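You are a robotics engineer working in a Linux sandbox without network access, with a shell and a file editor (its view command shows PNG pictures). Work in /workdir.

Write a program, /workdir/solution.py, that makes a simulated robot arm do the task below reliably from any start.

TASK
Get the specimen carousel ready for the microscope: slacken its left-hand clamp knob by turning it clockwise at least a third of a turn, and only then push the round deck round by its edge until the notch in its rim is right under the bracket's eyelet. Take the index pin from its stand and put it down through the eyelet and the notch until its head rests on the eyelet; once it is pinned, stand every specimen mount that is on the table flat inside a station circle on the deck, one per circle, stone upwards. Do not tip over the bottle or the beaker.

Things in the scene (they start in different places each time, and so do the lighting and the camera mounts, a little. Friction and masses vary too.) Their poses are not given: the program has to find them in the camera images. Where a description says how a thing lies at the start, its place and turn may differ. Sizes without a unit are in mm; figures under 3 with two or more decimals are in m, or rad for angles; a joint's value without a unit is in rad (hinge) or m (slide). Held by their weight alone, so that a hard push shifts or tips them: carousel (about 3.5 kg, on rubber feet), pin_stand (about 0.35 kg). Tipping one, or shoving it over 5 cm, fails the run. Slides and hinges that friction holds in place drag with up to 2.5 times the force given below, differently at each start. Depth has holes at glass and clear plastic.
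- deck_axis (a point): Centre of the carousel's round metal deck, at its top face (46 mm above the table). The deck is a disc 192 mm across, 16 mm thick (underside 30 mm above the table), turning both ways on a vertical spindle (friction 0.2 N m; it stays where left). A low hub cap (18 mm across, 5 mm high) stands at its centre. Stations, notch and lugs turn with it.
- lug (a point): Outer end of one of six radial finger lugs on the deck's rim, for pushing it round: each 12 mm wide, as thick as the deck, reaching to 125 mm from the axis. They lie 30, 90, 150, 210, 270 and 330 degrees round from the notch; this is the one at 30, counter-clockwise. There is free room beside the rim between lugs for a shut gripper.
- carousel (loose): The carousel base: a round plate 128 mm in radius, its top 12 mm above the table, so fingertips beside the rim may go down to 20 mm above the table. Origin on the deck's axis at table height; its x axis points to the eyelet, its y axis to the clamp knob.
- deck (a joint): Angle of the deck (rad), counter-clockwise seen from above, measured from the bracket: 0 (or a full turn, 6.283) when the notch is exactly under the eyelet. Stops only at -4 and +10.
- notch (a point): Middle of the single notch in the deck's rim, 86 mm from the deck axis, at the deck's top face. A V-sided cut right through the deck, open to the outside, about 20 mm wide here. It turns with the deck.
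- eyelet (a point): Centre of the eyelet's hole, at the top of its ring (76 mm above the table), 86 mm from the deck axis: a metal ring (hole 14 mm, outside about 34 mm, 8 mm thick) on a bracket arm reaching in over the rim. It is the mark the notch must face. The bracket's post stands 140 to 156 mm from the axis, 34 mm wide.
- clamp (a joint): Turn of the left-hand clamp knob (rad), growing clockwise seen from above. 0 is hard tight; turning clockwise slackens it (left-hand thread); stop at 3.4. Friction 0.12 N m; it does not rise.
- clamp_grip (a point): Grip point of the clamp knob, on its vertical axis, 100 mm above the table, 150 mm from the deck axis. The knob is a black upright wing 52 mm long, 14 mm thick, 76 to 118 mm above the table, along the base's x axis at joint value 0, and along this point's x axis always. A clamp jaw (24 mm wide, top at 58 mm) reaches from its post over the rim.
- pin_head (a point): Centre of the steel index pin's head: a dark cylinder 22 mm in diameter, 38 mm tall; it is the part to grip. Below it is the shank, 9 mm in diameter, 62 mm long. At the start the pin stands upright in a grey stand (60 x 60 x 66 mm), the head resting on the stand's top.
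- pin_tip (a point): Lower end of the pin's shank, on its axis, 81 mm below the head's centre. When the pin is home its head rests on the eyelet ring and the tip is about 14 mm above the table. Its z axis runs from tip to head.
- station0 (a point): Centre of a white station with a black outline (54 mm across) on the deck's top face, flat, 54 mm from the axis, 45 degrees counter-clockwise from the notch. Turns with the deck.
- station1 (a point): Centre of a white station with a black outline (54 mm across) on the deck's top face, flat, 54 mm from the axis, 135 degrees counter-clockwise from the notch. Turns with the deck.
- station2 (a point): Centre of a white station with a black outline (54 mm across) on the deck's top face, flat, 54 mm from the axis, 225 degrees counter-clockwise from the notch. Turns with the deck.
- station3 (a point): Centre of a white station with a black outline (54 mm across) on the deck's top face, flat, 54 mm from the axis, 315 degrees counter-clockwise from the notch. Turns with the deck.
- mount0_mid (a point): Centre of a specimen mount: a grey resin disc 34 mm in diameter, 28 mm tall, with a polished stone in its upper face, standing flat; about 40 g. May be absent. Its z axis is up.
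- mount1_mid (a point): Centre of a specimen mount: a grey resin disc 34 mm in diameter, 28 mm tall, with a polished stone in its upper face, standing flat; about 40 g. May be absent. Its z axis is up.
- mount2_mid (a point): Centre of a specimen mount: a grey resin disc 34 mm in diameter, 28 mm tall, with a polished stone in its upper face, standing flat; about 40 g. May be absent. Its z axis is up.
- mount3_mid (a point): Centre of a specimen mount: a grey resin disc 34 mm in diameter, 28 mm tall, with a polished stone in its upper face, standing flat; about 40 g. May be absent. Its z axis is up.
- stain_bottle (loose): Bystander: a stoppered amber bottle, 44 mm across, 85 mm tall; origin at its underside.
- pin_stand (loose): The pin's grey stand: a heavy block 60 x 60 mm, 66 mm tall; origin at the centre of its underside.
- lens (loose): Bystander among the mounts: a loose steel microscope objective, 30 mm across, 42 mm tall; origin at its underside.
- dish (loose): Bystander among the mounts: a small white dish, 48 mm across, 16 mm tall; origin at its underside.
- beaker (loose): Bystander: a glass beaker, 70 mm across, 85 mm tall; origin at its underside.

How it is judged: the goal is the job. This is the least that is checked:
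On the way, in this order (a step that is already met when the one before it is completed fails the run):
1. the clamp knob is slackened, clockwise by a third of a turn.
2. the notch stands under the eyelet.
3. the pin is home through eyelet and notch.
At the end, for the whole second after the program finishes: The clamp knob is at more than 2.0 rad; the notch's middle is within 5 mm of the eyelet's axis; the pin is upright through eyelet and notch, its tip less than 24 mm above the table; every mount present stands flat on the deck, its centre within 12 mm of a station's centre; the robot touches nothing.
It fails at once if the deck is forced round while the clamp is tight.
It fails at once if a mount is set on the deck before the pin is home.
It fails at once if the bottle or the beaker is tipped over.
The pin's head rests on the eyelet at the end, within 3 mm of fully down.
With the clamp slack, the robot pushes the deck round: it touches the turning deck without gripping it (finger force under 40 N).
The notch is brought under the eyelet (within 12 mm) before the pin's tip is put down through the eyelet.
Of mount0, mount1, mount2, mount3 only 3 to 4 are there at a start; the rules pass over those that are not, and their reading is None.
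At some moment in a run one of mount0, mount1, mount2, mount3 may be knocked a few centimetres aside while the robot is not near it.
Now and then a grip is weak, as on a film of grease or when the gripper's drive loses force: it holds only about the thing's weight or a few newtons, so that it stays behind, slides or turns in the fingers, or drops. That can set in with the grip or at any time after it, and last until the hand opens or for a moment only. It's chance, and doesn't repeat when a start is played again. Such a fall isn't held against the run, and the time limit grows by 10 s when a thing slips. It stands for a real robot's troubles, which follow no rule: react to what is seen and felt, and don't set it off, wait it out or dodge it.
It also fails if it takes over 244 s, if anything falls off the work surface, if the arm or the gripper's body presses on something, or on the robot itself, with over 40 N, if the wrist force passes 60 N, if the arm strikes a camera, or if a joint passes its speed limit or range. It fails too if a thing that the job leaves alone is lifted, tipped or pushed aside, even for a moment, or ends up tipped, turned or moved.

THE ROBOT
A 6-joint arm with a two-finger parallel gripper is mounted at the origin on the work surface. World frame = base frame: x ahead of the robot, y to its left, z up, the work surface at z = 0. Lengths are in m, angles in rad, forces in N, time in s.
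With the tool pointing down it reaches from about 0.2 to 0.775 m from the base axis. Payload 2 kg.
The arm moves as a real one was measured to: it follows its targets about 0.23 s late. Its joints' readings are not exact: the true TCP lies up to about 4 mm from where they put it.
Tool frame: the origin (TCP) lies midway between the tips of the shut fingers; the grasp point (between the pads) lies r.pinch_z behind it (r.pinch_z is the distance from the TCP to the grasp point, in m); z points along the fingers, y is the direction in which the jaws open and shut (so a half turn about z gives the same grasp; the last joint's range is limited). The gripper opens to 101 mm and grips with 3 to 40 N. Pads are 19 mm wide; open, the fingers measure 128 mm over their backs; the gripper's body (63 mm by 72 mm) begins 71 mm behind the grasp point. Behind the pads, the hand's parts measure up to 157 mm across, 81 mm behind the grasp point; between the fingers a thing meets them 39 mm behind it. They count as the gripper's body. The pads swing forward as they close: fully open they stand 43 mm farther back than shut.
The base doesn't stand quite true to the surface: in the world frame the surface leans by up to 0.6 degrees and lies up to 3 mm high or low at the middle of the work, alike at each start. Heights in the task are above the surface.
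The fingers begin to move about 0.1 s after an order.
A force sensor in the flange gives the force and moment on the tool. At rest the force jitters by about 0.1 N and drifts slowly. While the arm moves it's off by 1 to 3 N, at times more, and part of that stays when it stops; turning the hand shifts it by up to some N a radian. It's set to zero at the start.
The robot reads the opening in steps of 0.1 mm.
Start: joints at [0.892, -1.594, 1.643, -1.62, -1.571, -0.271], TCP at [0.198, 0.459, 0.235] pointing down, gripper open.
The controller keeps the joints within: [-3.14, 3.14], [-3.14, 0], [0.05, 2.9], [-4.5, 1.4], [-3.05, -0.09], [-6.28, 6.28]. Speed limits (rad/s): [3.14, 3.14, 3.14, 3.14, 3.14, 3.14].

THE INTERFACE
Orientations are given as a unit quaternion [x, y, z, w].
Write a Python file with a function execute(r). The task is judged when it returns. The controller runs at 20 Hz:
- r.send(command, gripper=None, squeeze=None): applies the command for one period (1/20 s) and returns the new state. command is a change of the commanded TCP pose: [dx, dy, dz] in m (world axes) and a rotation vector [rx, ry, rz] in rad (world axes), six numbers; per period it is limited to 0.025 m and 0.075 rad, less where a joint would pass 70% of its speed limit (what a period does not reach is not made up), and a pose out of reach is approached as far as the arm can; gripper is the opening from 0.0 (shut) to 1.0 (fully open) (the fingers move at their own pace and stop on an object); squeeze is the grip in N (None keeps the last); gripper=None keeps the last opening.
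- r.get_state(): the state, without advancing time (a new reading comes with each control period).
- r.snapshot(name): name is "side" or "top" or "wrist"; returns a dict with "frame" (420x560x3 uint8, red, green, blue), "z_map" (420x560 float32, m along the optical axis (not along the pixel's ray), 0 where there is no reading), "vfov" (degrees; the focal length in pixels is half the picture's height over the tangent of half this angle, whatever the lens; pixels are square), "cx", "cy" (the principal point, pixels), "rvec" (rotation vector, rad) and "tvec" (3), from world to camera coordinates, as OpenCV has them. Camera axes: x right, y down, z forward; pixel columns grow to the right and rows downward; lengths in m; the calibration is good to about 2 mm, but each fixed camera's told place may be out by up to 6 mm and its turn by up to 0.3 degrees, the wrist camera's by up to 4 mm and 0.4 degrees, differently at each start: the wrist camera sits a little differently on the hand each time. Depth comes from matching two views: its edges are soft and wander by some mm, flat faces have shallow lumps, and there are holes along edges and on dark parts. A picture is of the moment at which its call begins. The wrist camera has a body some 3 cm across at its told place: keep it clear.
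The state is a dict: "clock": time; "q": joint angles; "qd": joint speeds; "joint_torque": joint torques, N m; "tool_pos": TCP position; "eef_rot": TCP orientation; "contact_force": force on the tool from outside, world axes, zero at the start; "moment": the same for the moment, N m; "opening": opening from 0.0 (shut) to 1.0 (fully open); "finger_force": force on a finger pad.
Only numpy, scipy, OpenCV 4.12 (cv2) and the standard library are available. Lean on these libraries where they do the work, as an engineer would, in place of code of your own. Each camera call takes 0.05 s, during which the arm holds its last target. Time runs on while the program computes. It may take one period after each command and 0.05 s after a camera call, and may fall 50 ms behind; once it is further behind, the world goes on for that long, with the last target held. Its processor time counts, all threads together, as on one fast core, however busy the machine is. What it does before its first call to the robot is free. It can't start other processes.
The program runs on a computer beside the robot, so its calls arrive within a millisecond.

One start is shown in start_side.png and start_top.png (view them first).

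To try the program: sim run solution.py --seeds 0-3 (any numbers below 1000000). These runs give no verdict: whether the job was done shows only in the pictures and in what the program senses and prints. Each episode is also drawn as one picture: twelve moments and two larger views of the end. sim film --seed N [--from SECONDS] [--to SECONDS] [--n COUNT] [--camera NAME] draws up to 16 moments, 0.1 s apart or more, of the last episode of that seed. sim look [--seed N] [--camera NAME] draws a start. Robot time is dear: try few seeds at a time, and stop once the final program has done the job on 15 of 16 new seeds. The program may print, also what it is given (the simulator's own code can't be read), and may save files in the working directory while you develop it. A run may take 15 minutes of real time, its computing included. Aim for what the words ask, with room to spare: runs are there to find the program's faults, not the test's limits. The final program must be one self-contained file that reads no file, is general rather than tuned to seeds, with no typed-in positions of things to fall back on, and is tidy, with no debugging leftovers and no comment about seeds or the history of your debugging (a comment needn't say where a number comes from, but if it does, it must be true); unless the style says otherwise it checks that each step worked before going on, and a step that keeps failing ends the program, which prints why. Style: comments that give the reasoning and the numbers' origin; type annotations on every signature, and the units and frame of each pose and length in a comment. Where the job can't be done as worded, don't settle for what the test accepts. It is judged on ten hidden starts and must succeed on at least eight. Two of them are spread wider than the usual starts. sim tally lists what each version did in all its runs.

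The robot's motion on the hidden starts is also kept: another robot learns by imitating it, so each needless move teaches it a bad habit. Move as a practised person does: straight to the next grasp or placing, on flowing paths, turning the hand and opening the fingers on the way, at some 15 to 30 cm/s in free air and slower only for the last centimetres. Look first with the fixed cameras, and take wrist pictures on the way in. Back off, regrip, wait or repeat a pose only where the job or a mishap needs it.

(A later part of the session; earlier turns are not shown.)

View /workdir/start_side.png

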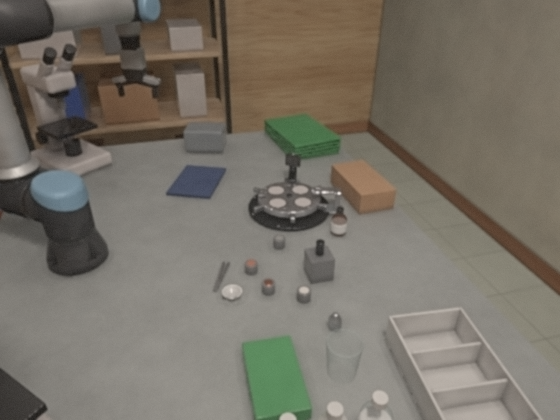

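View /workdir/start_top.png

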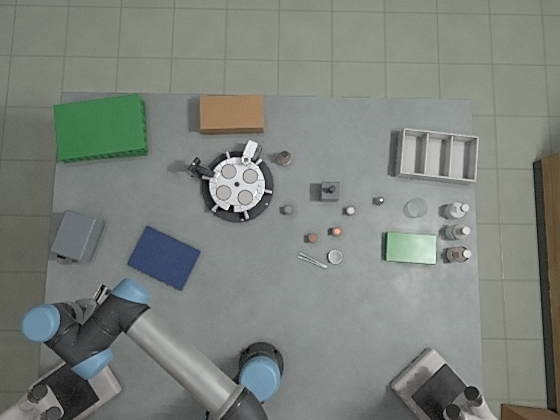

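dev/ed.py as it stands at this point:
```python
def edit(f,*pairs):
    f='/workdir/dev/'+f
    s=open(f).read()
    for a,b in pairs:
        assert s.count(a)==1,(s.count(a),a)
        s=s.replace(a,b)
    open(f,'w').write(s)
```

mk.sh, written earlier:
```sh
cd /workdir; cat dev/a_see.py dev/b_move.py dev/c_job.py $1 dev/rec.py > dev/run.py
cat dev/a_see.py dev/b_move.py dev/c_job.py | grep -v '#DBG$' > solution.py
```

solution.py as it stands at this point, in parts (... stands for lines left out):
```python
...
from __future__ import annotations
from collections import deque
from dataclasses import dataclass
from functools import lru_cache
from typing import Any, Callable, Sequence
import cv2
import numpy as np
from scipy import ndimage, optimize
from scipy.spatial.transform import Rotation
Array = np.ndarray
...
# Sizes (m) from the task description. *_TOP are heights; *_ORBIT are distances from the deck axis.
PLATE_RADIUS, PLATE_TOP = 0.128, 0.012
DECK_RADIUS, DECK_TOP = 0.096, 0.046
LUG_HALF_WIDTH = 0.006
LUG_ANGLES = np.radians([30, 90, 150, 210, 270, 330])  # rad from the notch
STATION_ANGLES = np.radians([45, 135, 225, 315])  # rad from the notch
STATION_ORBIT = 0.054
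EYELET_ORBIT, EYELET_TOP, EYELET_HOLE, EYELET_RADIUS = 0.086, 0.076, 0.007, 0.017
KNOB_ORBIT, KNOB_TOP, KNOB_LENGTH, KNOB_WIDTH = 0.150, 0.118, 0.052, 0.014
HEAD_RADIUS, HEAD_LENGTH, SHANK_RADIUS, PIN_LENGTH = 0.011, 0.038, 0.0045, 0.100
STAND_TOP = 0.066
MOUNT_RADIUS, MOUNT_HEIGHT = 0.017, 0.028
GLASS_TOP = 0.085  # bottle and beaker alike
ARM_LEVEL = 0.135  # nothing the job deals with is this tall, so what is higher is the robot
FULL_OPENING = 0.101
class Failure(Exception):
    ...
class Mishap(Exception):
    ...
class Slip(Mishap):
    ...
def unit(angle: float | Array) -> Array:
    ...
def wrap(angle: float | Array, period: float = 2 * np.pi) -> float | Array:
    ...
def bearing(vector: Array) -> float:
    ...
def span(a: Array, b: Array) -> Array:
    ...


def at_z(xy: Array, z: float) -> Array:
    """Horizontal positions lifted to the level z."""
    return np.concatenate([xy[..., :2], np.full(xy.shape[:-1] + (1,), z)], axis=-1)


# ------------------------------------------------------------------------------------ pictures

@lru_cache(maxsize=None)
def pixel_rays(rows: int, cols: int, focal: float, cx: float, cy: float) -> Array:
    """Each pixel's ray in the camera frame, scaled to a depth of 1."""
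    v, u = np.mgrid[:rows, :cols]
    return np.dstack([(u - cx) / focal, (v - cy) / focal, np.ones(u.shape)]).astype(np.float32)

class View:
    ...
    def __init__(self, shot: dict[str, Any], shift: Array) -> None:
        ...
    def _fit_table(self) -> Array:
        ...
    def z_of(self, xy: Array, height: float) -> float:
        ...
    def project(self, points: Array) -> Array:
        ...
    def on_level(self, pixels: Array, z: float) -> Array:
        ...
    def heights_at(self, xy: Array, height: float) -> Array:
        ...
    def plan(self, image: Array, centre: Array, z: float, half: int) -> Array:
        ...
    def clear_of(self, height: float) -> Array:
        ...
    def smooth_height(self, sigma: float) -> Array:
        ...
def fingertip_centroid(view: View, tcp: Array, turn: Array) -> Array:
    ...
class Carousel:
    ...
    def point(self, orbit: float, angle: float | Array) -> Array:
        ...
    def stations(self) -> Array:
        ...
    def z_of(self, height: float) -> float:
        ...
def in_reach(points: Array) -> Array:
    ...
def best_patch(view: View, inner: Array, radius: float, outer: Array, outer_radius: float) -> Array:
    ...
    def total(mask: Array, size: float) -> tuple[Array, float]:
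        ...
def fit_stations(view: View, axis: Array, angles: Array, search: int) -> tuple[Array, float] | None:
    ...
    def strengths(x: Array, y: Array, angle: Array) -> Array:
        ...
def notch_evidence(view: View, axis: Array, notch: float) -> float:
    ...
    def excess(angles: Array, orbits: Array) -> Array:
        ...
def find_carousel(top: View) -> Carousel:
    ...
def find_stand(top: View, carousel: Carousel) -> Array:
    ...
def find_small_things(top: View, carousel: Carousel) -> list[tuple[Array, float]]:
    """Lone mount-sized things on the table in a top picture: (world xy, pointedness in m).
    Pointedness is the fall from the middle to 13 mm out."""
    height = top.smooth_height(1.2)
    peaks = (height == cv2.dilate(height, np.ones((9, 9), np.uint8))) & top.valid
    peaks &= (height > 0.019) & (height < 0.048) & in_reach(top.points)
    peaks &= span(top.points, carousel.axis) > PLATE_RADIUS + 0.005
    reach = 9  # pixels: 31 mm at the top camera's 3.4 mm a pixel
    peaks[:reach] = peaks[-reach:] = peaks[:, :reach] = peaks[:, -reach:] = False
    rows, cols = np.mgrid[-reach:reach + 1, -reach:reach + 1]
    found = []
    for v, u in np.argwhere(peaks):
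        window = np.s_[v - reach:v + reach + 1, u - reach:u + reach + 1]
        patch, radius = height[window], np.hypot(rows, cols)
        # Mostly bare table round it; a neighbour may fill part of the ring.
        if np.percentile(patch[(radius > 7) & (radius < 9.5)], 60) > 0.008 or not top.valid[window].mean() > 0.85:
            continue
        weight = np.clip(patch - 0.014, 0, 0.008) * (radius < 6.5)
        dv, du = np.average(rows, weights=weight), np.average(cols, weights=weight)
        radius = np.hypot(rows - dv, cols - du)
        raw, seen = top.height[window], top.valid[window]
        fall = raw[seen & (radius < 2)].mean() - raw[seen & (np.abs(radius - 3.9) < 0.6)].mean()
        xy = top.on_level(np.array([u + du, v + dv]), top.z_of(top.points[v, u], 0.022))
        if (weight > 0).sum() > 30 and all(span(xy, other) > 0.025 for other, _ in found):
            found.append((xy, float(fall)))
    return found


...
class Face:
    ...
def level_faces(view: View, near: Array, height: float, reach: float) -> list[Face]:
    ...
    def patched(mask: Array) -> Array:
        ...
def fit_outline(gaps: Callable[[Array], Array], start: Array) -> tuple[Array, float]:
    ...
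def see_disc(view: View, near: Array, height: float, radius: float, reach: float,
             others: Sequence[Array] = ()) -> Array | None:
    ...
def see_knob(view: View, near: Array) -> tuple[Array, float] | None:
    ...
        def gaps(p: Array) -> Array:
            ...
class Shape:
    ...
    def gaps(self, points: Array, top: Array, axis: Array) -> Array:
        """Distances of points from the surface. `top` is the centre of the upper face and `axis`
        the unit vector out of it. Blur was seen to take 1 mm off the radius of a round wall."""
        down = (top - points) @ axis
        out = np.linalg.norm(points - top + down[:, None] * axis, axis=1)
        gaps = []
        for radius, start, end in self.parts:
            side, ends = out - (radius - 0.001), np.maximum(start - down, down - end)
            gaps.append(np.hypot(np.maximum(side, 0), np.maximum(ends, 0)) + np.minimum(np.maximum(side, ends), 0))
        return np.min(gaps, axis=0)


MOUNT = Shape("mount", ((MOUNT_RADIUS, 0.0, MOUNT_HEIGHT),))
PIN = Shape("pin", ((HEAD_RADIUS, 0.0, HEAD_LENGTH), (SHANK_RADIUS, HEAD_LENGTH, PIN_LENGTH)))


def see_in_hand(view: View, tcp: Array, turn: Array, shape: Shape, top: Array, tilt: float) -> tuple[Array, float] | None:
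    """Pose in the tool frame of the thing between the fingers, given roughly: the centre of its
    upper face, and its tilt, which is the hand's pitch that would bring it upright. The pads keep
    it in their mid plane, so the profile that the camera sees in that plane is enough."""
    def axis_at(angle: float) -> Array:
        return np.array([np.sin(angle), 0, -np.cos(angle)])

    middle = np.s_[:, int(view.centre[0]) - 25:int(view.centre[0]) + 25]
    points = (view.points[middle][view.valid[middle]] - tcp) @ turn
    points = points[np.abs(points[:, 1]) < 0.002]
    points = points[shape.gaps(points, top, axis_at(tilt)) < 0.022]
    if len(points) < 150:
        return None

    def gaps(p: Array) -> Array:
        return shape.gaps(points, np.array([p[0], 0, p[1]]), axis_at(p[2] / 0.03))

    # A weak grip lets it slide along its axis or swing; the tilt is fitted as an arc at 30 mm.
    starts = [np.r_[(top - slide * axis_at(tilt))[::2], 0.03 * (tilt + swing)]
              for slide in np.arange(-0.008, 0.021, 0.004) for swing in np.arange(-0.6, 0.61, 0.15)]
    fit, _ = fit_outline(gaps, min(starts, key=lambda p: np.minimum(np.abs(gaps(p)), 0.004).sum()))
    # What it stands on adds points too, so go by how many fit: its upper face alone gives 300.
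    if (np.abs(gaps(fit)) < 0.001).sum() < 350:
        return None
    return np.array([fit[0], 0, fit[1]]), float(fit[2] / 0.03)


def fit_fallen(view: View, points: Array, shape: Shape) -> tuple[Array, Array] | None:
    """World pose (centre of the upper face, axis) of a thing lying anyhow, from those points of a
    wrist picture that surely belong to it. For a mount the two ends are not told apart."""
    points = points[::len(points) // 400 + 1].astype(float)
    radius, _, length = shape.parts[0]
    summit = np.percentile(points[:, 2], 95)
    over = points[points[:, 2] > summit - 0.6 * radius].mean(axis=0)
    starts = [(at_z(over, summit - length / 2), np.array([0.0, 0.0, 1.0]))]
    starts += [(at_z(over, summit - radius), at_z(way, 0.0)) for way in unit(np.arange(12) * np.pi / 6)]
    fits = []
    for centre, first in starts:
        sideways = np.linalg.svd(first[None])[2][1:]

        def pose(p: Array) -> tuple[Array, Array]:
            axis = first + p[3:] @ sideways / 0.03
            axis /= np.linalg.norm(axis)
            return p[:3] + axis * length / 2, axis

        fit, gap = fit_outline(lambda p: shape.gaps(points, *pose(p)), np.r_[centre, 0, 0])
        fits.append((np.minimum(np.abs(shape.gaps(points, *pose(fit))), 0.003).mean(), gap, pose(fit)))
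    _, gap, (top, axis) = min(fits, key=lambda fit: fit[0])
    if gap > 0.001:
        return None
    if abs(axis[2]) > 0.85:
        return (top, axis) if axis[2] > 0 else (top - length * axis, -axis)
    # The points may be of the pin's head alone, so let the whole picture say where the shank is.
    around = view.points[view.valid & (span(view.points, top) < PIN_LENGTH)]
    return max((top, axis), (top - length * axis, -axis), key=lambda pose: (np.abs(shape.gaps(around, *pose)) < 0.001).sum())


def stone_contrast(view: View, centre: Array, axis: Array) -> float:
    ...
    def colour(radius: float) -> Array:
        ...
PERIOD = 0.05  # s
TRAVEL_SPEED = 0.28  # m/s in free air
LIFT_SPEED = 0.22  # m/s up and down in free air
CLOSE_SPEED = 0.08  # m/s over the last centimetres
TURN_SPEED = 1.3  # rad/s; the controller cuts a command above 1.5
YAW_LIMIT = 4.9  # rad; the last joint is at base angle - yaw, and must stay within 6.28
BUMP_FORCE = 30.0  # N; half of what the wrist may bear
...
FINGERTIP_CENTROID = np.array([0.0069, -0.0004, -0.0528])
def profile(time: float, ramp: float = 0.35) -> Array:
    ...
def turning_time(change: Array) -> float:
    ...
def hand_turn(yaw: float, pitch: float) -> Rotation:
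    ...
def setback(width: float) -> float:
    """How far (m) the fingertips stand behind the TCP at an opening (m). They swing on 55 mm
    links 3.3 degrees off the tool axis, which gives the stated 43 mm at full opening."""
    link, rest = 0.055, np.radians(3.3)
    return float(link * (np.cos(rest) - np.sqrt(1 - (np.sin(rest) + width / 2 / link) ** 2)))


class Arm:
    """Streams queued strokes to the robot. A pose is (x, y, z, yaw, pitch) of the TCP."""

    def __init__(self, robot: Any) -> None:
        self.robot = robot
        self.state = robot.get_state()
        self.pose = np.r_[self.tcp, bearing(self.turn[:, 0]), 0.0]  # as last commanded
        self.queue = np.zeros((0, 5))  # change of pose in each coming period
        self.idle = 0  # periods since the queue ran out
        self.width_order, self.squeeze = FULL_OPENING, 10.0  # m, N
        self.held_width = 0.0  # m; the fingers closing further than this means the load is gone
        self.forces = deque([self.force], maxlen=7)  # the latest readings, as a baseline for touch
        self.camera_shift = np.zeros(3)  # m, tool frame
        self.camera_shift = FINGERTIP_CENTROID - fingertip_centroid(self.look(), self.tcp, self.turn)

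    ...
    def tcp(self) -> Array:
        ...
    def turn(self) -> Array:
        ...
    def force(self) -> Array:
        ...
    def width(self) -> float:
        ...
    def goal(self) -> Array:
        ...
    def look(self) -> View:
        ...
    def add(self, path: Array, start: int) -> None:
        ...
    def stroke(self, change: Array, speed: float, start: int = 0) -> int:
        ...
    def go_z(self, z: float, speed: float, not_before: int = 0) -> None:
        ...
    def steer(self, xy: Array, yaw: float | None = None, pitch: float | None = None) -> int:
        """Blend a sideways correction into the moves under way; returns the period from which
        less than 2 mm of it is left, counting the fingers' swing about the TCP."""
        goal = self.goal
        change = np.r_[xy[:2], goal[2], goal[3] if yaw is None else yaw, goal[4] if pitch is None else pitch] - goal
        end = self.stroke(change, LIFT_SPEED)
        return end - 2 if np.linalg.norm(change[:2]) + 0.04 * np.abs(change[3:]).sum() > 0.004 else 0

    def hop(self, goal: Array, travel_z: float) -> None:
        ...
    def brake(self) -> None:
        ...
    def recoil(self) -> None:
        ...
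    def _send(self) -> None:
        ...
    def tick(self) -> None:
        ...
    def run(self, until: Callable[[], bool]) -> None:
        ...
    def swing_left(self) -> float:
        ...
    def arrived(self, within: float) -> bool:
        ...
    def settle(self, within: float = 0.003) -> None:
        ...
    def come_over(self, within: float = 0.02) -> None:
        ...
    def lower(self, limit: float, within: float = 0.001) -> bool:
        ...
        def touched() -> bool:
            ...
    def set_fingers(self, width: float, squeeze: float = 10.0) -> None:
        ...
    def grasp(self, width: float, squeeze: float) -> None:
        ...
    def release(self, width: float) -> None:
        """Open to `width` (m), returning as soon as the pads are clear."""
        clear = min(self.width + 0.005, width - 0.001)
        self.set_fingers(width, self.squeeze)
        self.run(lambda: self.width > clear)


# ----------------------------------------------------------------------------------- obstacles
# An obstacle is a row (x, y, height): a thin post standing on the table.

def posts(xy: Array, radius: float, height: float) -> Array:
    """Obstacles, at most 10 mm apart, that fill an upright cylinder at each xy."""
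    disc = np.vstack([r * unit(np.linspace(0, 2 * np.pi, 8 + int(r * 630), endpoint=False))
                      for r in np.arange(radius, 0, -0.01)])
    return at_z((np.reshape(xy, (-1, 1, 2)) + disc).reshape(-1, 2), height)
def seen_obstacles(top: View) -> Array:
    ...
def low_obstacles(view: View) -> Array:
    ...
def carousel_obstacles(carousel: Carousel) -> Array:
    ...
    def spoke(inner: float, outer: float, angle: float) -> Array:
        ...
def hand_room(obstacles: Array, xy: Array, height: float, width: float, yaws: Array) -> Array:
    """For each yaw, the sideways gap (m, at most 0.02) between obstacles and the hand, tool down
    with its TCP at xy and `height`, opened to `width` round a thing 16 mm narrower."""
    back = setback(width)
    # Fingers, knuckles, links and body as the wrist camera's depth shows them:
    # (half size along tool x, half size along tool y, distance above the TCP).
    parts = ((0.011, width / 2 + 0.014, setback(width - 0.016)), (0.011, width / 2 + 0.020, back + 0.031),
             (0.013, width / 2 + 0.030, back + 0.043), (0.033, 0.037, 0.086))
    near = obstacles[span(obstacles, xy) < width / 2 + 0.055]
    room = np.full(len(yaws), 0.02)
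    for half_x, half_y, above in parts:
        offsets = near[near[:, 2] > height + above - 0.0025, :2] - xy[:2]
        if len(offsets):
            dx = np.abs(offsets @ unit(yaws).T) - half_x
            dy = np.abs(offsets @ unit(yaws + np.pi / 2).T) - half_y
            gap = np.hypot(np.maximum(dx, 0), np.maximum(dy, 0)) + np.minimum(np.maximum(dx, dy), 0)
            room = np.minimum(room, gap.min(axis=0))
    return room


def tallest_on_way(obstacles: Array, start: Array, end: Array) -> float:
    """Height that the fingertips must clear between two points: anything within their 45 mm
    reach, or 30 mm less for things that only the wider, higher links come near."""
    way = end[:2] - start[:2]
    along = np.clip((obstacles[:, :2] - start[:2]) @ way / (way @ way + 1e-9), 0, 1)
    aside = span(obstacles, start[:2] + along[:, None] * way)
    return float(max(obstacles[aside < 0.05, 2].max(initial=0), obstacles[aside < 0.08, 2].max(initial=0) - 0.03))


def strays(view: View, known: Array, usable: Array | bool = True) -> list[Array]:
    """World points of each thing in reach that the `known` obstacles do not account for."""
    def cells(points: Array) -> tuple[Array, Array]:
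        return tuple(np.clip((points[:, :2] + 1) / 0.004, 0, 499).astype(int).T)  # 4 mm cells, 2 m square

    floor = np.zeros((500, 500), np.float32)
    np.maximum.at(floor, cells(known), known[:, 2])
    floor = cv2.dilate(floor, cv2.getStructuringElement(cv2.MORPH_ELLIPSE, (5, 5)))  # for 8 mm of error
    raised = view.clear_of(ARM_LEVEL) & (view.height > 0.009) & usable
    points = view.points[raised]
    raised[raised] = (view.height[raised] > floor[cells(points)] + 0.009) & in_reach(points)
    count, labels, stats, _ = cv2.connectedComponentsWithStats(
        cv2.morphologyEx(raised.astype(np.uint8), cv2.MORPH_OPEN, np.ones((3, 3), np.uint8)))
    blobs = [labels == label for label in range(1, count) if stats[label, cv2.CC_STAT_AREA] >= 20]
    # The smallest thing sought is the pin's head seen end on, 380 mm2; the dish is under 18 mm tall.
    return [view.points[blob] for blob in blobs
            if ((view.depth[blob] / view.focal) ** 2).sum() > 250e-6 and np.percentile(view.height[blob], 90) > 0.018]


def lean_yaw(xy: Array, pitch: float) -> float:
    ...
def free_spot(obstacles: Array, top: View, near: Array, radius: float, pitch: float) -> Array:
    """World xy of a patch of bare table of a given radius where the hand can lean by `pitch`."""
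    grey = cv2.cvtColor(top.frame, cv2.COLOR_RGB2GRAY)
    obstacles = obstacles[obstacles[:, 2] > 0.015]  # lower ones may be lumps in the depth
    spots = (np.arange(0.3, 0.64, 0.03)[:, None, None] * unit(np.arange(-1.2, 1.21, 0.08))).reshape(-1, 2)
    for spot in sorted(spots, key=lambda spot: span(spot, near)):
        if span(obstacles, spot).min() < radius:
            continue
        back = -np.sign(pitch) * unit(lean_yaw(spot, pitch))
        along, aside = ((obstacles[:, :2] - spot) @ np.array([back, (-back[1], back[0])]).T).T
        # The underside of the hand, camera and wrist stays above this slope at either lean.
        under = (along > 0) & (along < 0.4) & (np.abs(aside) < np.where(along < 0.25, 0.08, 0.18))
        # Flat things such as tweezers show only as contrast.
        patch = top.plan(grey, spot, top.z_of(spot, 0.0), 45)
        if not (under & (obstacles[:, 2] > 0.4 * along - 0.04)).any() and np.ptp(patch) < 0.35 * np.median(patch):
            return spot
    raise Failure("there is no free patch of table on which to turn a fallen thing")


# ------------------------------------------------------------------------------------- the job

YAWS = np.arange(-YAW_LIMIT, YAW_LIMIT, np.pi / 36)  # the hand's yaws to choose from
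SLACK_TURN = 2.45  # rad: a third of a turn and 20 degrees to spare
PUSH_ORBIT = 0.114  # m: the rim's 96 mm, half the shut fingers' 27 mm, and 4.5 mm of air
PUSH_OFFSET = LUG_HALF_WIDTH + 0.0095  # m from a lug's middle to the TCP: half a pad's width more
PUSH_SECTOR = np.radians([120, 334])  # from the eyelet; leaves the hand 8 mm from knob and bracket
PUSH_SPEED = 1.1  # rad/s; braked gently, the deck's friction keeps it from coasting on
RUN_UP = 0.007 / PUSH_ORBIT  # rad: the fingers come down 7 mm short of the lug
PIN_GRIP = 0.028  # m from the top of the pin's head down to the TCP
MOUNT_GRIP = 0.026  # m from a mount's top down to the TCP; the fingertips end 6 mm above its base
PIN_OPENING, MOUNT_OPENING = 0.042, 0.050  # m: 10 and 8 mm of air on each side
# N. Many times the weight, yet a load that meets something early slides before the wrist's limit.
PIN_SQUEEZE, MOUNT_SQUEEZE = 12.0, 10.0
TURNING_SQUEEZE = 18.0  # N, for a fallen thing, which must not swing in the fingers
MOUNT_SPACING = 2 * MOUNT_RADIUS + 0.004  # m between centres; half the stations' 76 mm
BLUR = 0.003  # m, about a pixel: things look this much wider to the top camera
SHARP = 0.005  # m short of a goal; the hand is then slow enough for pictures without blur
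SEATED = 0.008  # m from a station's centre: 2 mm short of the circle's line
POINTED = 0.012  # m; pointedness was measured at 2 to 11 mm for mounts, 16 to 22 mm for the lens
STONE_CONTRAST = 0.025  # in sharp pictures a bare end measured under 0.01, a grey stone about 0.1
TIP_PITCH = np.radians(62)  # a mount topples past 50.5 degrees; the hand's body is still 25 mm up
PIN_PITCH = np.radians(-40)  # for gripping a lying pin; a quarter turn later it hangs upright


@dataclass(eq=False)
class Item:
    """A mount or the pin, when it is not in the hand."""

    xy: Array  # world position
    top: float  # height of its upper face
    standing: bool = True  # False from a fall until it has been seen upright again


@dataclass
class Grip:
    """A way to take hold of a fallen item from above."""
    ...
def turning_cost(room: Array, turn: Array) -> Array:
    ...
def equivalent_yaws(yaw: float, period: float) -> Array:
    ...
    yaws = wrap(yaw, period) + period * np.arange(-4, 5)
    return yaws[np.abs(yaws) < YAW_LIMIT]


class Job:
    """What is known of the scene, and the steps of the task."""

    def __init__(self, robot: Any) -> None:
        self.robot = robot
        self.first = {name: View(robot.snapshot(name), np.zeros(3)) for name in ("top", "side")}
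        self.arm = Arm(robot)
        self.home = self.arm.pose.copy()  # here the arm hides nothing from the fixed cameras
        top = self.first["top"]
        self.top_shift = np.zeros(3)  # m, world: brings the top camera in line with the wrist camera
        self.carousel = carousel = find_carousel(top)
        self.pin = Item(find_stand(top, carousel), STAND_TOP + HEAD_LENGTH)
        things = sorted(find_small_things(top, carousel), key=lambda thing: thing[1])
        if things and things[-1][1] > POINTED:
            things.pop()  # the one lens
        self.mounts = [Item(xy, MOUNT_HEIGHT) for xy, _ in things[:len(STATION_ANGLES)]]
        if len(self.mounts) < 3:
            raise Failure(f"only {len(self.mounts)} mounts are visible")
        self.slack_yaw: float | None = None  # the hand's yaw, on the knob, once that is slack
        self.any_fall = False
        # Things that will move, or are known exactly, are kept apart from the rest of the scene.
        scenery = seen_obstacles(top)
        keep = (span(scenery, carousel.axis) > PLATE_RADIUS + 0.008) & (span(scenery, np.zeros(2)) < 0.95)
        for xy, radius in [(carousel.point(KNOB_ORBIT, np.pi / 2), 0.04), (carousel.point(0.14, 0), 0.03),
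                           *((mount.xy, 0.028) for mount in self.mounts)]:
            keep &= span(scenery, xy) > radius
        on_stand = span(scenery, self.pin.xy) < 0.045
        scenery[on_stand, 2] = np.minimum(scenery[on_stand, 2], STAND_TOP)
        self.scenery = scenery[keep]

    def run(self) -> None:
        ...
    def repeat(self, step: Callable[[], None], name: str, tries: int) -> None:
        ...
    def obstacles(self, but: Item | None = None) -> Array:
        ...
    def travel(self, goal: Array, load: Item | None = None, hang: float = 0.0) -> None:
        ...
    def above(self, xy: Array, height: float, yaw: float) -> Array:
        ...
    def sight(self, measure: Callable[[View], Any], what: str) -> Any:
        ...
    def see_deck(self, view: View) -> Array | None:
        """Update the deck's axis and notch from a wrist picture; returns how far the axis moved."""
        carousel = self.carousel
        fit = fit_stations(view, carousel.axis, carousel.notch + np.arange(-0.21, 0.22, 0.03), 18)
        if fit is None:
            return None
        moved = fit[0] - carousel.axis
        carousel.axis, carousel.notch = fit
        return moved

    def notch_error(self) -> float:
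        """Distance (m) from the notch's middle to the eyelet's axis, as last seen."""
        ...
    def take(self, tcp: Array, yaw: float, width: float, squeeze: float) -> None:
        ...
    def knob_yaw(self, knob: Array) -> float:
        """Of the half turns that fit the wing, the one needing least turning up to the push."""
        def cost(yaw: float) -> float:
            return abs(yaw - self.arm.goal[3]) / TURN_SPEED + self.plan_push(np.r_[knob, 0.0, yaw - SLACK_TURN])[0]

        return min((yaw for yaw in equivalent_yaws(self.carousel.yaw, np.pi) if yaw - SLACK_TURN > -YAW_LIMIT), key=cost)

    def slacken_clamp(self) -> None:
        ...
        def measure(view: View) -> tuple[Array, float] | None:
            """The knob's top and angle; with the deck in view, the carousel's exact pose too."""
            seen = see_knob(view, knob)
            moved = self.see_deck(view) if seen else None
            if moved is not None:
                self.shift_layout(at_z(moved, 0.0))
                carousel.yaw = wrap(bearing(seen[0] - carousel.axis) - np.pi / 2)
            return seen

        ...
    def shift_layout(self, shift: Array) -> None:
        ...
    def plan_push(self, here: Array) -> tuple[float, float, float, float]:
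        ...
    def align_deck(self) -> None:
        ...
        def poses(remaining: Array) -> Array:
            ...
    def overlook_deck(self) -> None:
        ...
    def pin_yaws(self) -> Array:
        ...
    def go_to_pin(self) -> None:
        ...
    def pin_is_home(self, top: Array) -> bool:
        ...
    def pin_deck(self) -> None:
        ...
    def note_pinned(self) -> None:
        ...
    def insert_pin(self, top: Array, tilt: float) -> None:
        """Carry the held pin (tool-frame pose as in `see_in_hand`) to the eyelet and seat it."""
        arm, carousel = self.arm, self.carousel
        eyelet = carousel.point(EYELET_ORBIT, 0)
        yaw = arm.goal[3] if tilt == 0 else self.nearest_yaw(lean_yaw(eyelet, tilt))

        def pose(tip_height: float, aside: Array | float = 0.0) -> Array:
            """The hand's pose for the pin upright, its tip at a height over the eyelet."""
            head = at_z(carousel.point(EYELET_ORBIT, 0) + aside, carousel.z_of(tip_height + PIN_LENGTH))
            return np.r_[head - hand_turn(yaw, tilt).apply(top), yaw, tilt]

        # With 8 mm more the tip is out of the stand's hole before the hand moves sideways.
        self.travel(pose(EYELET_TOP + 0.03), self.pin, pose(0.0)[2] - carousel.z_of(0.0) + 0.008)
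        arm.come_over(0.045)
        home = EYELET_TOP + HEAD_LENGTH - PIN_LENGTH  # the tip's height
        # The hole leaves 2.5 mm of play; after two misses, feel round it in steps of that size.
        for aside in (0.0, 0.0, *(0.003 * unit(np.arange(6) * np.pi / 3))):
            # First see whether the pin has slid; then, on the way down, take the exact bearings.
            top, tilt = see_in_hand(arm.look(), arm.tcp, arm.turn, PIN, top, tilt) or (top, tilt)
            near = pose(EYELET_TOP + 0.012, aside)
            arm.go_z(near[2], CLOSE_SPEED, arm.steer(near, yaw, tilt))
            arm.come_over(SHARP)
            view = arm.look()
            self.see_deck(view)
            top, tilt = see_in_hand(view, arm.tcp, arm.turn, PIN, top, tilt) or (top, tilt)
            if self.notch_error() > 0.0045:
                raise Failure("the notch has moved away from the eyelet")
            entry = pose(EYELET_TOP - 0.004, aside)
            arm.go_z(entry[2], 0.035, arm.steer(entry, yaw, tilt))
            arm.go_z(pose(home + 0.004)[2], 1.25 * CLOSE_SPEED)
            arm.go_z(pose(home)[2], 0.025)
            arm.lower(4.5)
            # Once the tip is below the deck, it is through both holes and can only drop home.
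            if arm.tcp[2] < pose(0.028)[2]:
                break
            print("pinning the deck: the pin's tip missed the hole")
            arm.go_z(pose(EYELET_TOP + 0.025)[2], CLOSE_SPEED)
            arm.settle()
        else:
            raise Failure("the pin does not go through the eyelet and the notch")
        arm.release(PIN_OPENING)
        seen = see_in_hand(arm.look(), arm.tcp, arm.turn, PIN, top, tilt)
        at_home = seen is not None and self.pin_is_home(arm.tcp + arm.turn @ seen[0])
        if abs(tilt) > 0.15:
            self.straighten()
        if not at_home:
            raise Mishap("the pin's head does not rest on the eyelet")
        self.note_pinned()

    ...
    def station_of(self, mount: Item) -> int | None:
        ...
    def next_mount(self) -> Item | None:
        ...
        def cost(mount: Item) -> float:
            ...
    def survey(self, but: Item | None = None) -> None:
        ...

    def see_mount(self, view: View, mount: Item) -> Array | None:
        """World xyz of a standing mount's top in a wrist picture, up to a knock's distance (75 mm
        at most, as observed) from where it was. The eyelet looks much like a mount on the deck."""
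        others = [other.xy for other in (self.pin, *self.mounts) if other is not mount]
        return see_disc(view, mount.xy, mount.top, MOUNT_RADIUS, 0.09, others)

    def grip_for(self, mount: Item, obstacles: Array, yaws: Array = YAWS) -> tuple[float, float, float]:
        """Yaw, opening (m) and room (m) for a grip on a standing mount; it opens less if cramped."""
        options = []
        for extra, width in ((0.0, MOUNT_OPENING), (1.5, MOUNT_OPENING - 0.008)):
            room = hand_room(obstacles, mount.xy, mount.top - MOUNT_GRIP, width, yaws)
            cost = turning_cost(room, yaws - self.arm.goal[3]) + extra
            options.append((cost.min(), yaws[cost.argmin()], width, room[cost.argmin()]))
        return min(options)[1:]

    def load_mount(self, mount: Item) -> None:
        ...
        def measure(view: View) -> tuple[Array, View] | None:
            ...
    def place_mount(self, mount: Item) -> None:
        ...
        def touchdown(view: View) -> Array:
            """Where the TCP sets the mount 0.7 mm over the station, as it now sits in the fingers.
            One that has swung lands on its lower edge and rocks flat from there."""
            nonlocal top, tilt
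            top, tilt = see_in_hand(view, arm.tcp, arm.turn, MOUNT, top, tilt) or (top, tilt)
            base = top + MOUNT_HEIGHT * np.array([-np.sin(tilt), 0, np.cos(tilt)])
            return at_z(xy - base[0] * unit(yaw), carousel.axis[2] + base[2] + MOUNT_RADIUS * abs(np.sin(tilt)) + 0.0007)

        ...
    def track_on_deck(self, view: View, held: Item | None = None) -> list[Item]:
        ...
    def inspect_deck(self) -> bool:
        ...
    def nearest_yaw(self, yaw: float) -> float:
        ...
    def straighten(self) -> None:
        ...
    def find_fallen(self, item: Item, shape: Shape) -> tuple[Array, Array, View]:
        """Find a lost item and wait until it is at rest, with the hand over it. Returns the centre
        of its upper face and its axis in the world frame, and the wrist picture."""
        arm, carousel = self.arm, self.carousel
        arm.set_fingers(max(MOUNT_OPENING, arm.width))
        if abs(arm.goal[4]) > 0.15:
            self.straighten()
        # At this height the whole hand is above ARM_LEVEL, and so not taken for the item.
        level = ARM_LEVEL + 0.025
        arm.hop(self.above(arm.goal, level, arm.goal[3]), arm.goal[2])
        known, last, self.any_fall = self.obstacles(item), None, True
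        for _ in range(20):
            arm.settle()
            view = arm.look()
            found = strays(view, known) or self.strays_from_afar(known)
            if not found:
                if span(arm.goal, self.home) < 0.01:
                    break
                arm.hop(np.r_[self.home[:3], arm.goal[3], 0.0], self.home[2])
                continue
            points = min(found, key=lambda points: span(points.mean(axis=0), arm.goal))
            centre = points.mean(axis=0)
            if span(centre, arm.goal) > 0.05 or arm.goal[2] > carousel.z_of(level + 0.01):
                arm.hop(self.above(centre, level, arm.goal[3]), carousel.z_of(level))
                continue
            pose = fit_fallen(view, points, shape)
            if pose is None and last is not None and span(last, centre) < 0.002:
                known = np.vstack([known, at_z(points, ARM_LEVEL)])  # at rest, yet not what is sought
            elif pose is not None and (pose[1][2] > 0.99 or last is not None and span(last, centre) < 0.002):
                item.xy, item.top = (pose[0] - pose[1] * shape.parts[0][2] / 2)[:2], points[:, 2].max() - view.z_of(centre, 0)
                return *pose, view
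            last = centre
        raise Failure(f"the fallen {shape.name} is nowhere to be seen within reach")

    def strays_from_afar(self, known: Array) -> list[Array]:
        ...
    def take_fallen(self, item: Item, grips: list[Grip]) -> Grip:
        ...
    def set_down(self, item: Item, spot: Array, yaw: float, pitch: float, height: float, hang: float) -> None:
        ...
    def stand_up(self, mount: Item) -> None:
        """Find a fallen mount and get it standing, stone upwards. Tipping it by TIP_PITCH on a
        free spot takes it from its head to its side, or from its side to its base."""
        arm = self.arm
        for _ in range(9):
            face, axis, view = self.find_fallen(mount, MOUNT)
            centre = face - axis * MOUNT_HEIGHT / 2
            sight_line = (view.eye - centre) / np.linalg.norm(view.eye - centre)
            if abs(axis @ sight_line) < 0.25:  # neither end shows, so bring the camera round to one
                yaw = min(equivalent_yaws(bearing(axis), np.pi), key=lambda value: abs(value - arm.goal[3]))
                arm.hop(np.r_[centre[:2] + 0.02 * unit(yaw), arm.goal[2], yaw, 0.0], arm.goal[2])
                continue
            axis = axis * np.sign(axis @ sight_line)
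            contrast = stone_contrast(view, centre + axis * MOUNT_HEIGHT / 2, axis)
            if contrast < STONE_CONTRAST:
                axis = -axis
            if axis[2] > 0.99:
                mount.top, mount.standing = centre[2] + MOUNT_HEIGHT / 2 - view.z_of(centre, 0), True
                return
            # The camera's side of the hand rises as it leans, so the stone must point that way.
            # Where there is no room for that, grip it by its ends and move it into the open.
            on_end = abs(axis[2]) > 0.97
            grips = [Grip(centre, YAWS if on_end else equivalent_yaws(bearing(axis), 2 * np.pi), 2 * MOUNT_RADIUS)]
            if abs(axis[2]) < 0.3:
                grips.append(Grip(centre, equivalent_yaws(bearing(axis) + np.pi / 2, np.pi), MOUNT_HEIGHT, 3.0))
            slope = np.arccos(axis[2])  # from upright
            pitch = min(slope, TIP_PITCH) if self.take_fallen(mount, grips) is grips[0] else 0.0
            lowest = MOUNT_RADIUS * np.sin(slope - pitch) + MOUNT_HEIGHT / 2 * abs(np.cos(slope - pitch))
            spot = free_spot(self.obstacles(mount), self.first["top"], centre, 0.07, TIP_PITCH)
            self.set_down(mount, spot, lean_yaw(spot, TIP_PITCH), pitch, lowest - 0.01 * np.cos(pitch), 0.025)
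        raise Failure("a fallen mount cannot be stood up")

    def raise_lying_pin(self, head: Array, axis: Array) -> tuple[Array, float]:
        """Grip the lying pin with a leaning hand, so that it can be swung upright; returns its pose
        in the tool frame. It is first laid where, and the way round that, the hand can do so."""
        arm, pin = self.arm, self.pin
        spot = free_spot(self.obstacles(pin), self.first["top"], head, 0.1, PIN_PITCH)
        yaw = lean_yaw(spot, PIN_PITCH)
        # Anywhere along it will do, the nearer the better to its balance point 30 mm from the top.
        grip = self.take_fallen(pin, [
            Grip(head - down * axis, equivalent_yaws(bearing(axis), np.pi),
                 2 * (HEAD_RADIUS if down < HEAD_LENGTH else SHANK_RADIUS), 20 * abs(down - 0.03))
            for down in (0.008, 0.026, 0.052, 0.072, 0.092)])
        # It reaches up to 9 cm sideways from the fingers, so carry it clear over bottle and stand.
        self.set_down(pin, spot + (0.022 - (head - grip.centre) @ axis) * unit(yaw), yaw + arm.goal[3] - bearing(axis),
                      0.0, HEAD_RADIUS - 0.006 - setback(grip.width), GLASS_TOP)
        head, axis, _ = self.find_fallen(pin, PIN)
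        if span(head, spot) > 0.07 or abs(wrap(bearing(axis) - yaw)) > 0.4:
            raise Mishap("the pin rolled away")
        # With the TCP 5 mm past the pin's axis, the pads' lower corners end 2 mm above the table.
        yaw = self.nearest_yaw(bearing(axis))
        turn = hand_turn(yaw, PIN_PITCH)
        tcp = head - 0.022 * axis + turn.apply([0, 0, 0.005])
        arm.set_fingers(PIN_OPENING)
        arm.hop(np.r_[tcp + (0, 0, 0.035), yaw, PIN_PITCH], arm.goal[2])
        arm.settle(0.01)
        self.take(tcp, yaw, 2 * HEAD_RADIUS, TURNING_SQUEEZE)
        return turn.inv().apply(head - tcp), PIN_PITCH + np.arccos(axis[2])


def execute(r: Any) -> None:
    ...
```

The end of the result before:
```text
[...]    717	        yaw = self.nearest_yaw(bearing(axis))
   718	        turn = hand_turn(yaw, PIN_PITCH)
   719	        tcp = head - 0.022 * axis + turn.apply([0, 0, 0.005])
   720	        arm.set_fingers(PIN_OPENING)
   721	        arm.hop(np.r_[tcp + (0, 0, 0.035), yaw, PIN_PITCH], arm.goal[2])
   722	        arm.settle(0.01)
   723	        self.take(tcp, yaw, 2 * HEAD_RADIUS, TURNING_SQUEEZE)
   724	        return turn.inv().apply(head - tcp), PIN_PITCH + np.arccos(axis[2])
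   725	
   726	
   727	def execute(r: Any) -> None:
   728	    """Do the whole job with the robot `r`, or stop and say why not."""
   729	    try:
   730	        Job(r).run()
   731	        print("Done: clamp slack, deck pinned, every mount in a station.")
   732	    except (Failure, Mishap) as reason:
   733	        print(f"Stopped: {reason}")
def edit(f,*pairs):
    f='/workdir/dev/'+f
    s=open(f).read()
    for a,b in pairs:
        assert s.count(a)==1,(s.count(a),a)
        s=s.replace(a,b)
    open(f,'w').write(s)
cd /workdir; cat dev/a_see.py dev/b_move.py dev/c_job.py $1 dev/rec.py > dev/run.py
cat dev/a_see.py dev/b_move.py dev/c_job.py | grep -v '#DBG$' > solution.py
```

```bash
cd /workdir && cp -r dev dev_bak_final && cat > /tmp/e.py <<'EOF'
import sys; sys.path.insert(0,'dev')
from ed import edit
edit('a_see.py',
("EYELET_ORBIT, EYELET_TOP, EYELET_HOLE, EYELET_RADIUS = 0.086, 0.076, 0.007, 0.017","EYELET_ORBIT, EYELET_TOP, EYELET_RADIUS = 0.086, 0.076, 0.017"),
("""        if np.percentile(patch[(radius > 7) & (radius < 9.5)], 60) > 0.008 or not top.valid[window].mean() > 0.85:
""","""        ring = patch[(radius > 7) & (radius < 9.5)]
        if np.percentile(ring, 60) > 0.008 or top.valid[window].mean() <= 0.85:
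"""),
("""            gaps.append(np.hypot(np.maximum(side, 0), np.maximum(ends, 0)) + np.minimum(np.maximum(side, ends), 0))
""","""            gaps.append(box_gap(side, ends))
"""),
("""# ------------------------------------------------------------------------------------ pictures
""",'''def box_gap(a: Array, b: Array) -> Array:
    """Distance (m) from a rectangle, negative inside, given those from its two pairs of sides."""
    return np.hypot(np.maximum(a, 0), np.maximum(b, 0)) + np.minimum(np.maximum(a, b), 0)


# ------------------------------------------------------------------------------------ pictures
'''),
("""def see_in_hand(view: View, tcp: Array, turn: Array, shape: Shape, top: Array, tilt: float) -> tuple[Array, float] | None:
""","""def see_in_hand(view: View, tcp: Array, turn: Array, shape: Shape, top: Array,
                tilt: float) -> tuple[Array, float] | None:
"""),
("""    return max((top, axis), (top - length * axis, -axis), key=lambda pose: (np.abs(shape.gaps(around, *pose)) < 0.001).sum())
""","""    return max((top, axis), (top - length * axis, -axis),
               key=lambda pose: (np.abs(shape.gaps(around, *pose)) < 0.001).sum())
"""),
)
edit('b_move.py',
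("""        change = np.r_[xy[:2], goal[2], goal[3] if yaw is None else yaw, goal[4] if pitch is None else pitch] - goal
""","""        yaw, pitch = goal[3] if yaw is None else yaw, goal[4] if pitch is None else pitch
        change = np.r_[xy[:2], goal[2], yaw, pitch] - goal
"""),
("""            gap = np.hypot(np.maximum(dx, 0), np.maximum(dy, 0)) + np.minimum(np.maximum(dx, dy), 0)
            room = np.minimum(room, gap.min(axis=0))
""","""            room = np.minimum(room, box_gap(dx, dy).min(axis=0))
"""),
("""    return float(max(obstacles[aside < 0.05, 2].max(initial=0), obstacles[aside < 0.08, 2].max(initial=0) - 0.03))
""","""    close, wide = (obstacles[aside < reach, 2].max(initial=0) for reach in (0.05, 0.08))
    return float(max(close, wide - 0.03))
"""),
("""anything within their 45 mm
    reach,""","""anything within their 50 mm
    reach,"""),
("""    return [view.points[blob] for blob in blobs
            if ((view.depth[blob] / view.focal) ** 2).sum() > 250e-6 and np.percentile(view.height[blob], 90) > 0.018]
""","""    return [view.points[blob] for blob in blobs
            if ((view.depth[blob] / view.focal) ** 2).sum() > 250e-6
            and np.percentile(view.height[blob], 90) > 0.018]
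"""),
("""        if not (under & (obstacles[:, 2] > 0.4 * along - 0.04)).any() and np.ptp(patch) < 0.35 * np.median(patch):
            return spot
""","""        if not blocked and np.ptp(patch) < 0.35 * np.median(patch):
            return spot
"""),
("""        # Flat things such as""","""        blocked = (under & (obstacles[:, 2] > 0.4 * along - 0.04)).any()
        # Flat things such as"""),
('''    """Streams queued strokes to the robot. A pose is (x, y, z, yaw, pitch) of the TCP."""
''','''    """Streams queued strokes to the robot. A pose is (x, y, z, yaw, pitch) of the TCP, in m and
    rad in the world frame, with the angles as in `hand_turn`. Speeds are in m/s."""
'''),
("# An obstacle is a row (x, y, height): a thin post standing on the table.","# An obstacle is a row (world x, world y, height) in m: a thin post standing on the table."),
)
edit('c_job.py',
("16 to 22 mm for the lens","16 to 24 mm for the lens"),
("""    xy: Array  # world position
    top: float  # height of its upper face
""","""    xy: Array  # m, world
    top: float  # m, height of its upper face
"""),
("""    def __init__(self, robot: Any) -> None:
        self.robot = robot
        self.first""",'''    def __init__(self, robot: Any) -> None:
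        """Take in the layout with the fixed cameras, before the arm moves."""
        self.robot = robot
        self.first'''),
("""        self.any_fall = False
""","""        self.knob: Array | None = None  # world xyz of its top, kept until the deck is next seen
        self.any_fall = False
"""),
('''        """Update the deck's axis and notch from a wrist picture; returns how far the axis moved."""''',
 '''        """Update the deck's axis and notch from a wrist picture; returns the axis, if it is seen."""'''),
("""        moved = fit[0] - carousel.axis
        carousel.axis, carousel.notch = fit
""","""        moved = fit[0] - carousel.axis
        carousel.axis, carousel.notch = fit
        if self.knob is not None:  # the knob, 150 mm out, gives the base's yaw and so the eyelet
            carousel.yaw, self.knob = wrap(bearing(self.knob - carousel.axis) - np.pi / 2), None
            self.shift_layout(at_z(moved, 0.0))
"""),
("""#DBG
        return moved
""","""#DBG
        return carousel.axis
"""),
("""            moved = self.see_deck(view) if seen else None
            if moved is not None:
                self.shift_layout(at_z(moved, 0.0))
                carousel.yaw = wrap(bearing(seen[0] - carousel.axis) - np.pi / 2)
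""","""            if seen is not None:
                self.knob = seen[0]
                self.see_deck(view)
"""),
("""            return abs(yaw - self.arm.goal[3]) / TURN_SPEED + self.plan_push(np.r_[knob, 0.0, yaw - SLACK_TURN])[0]

        return min((yaw for yaw in equivalent_yaws(self.carousel.yaw, np.pi) if yaw - SLACK_TURN > -YAW_LIMIT), key=cost)
""","""            push_time = self.plan_push(np.r_[knob, 0.0, yaw - SLACK_TURN])[0]
            return abs(yaw - self.arm.goal[3]) / TURN_SPEED + push_time

        yaws = equivalent_yaws(self.carousel.yaw, np.pi)
        return min(yaws[yaws - SLACK_TURN > -YAW_LIMIT], key=cost)
"""),
('''"""Of the half turns that fit the wing, the one needing least turning up to the push."""''',
 '''"""The yaw that fits the wing, at world xy `knob`, with the least turning up to the push."""'''),
("feel round it in steps of that size.","feel round it just beyond that."),
("""            return at_z(xy - base[0] * unit(yaw), carousel.axis[2] + base[2] + MOUNT_RADIUS * abs(np.sin(tilt)) + 0.0007)
""","""            lowest = base[2] + MOUNT_RADIUS * abs(np.sin(tilt))  # m below the TCP
            return at_z(xy - base[0] * unit(yaw), carousel.axis[2] + lowest + 0.0007)
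"""),
('''        """World xyz of a standing mount's top in a wrist picture, up to a knock's distance (75 mm
        at most, as observed) from where it was. The eyelet looks much like a mount on the deck."""''',
'''        """World xyz of a standing mount's top in a wrist picture, within a knock's distance of
        where it was. The pin's place is passed over: the eyelet looks like a mount on the deck."""'''),
("obstacles: Array, yaws: Array = YAWS) -> tuple[float, float, float]:","obstacles: Array) -> tuple[float, float, float]:"),
("""MOUNT_GRIP, width, yaws)
            cost = turning_cost(room, yaws - self.arm.goal[3]) + extra
            options.append((cost.min(), yaws[cost""","""MOUNT_GRIP, width, YAWS)
            cost = turning_cost(room, YAWS - self.arm.goal[3]) + extra
            options.append((cost.min(), YAWS[cost"""),
("""            if pose is None and last is not None and span(last, centre) < 0.002:
""","""            at_rest = last is not None and span(last, centre) < 0.002
            if pose is None and at_rest:
"""),
("# at rest, yet not what is sought","# not what is sought"),
("""            elif pose is not None and (pose[1][2] > 0.99 or last is not None and span(last, centre) < 0.002):
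                item.xy, item.top = (pose[0] - pose[1] * shape.parts[0][2] / 2)[:2], points[:, 2].max() - view.z_of(centre, 0)
""","""            elif pose is not None and (at_rest or pose[1][2] > 0.99):
                item.xy = (pose[0] - pose[1] * shape.parts[0][2] / 2)[:2]
                item.top = points[:, 2].max() - view.z_of(centre, 0)
"""),
("""            grips = [Grip(centre, YAWS if on_end else equivalent_yaws(bearing(axis), 2 * np.pi), 2 * MOUNT_RADIUS)]
""","""            yaws = YAWS if on_end else equivalent_yaws(bearing(axis), 2 * np.pi)
            grips = [Grip(centre, yaws, 2 * MOUNT_RADIUS)]
"""),
("""        self.set_down(pin, spot + (0.022 - (head - grip.centre) @ axis) * unit(yaw), yaw + arm.goal[3] - bearing(axis),
                      0.0, HEAD_RADIUS - 0.006 - setback(grip.width), GLASS_TOP)
""","""        over = spot + (0.022 - (head - grip.centre) @ axis) * unit(yaw)
        self.set_down(pin, over, yaw + arm.goal[3] - bearing(axis), 0.0,
                      HEAD_RADIUS - 0.006 - setback(grip.width), GLASS_TOP)
"""),
)
EOF
python3 /tmp/e.py && sh dev/mk.sh && awk 'length>112{print FILENAME":"FNR": "length}' solution.py; python3 - <<'EOF'
import ast,re
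s=open('/workdir/solution.py').read()
t=ast.parse(s)
for n in ast.walk(t):
    if isinstance(n,ast.FunctionDef):
        if n.returns is None or any(a.annotation is None and a.arg!='self' for a in n.args.args): print('annot',n.name)
        if len(re.findall(r'\b'+n.name+r'\b',s))<2: print('unused',n.name)
    if isinstance(n,ast.Name) and isinstance(n.ctx,ast.Store) and len(re.findall(r'\b'+n.id+r'\b',s))<2: print('unused',n.id)
for w in ('DBG','seed','debug','open('): print(w,s.count(w))
EOF
sed -n 272,292p solution.py; sim tally | tail -15
```

```text
solution.py:1459: 114
unused execute
DBG 0
seed 0
debug 0
open( 0
def find_carousel(top: View) -> Carousel:
    """The carousel in a top picture: a disc at the deck's height with lower things all round."""
    level = np.abs(top.height - DECK_TOP) < 0.009
    guess = best_patch(top, level, DECK_RADIUS, top.height > 0.035, PLATE_RADIUS)
    fit = fit_stations(top, guess, np.arange(0, np.pi / 2, 0.03), 15)
    if fit is None:
        raise Failure("the carousel's stations are not visible to the top camera")
    axis, angle = fit
    notch = max(angle + np.arange(4) * np.pi / 2, key=lambda a: notch_evidence(top, axis, a))
    # The bracket's arm and, a quarter turn on, the knob stand higher than all else on it.
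    yaws = np.radians(np.arange(360.0))
    arm = top.heights_at(axis[:2] + np.linspace(0.10, 0.15, 6)[:, None, None] * unit(yaws), EYELET_TOP)
    knob = top.heights_at(axis[:2] + KNOB_ORBIT * unit(yaws + np.pi / 2), KNOB_TOP)
    score = (np.abs(arm - EYELET_TOP) < 0.012).mean(axis=0) + 0.5 * (knob > KNOB_TOP - 0.03)
    score = ndimage.gaussian_filter1d(score, 5, mode="wrap")
    if score.max() < 0.6:
        raise Failure("the carousel's bracket is not visible to the top camera")
    return Carousel(axis, float(wrap(yaws[score.argmax()])), float(notch))


def find_stand(top: View, carousel: Carousel) -> Array:
versions 1-1: 36 runs
version 2, dev/probe1.py: 1 runs, on seeds 2; peak wrist force 1 N, highest fall 0 mm, largest shift of a thing to be left alone 0 mm
version 3, dev/run.py: 1 runs, on seeds 2; peak wrist force 41 N, highest fall 0 mm, largest shift of a thing to be left alone 0 mm
version 4, dev/run.py: 4 runs, on seeds 0-3; peak wrist force 18 N, highest fall 0 mm, largest shift of a thing to be left alone 0 mm
version 5, dev/run.py: 3 runs, on seeds 3-5; peak wrist force 11 N, highest fall 88 mm, largest shift of a thing to be left alone 0 mm
version 6, dev/run.py: 3 runs, on seeds 3-5; peak wrist force 15 N, highest fall 99 mm, largest shift of a thing to be left alone 0 mm
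version 7, dev/run.py: 3 runs, on seeds 3-5; peak wrist force 36 N, highest fall 88 mm, largest shift of a thing to be left alone 0 mm
version 8, dev/run.py: 3 runs, on seeds 6-8; peak wrist force 11 N, highest fall 89 mm, largest shift of a thing to be left alone 1 mm
version 9, dev/run.py: 3 runs, on seeds 6-8; peak wrist force 11 N, highest fall 112 mm, largest shift of a thing to be left alone 1 mm
version 10, dev/run.py: 4 runs, on seeds 9-12; peak wrist force 26 N, highest fall 0 mm, largest shift of a thing to be left alone 1 mm
version 11, dev/run2.py: 1 runs, on seeds 13; peak wrist force 25 N, highest fall 0 mm, largest shift of a thing to be left alone 0 mm
version 12, dev/run.py: 4 runs, on seeds 14-17; peak wrist force 29 N, highest fall 0 mm, largest shift of a thing to be left alone 0 mm
version 13, dev/run.py: 8 runs, on seeds 15-22; peak wrist force 11 N, highest fall 5 mm, largest shift of a thing to be left alone 0 mm
The program as it stands hasn't run.
```

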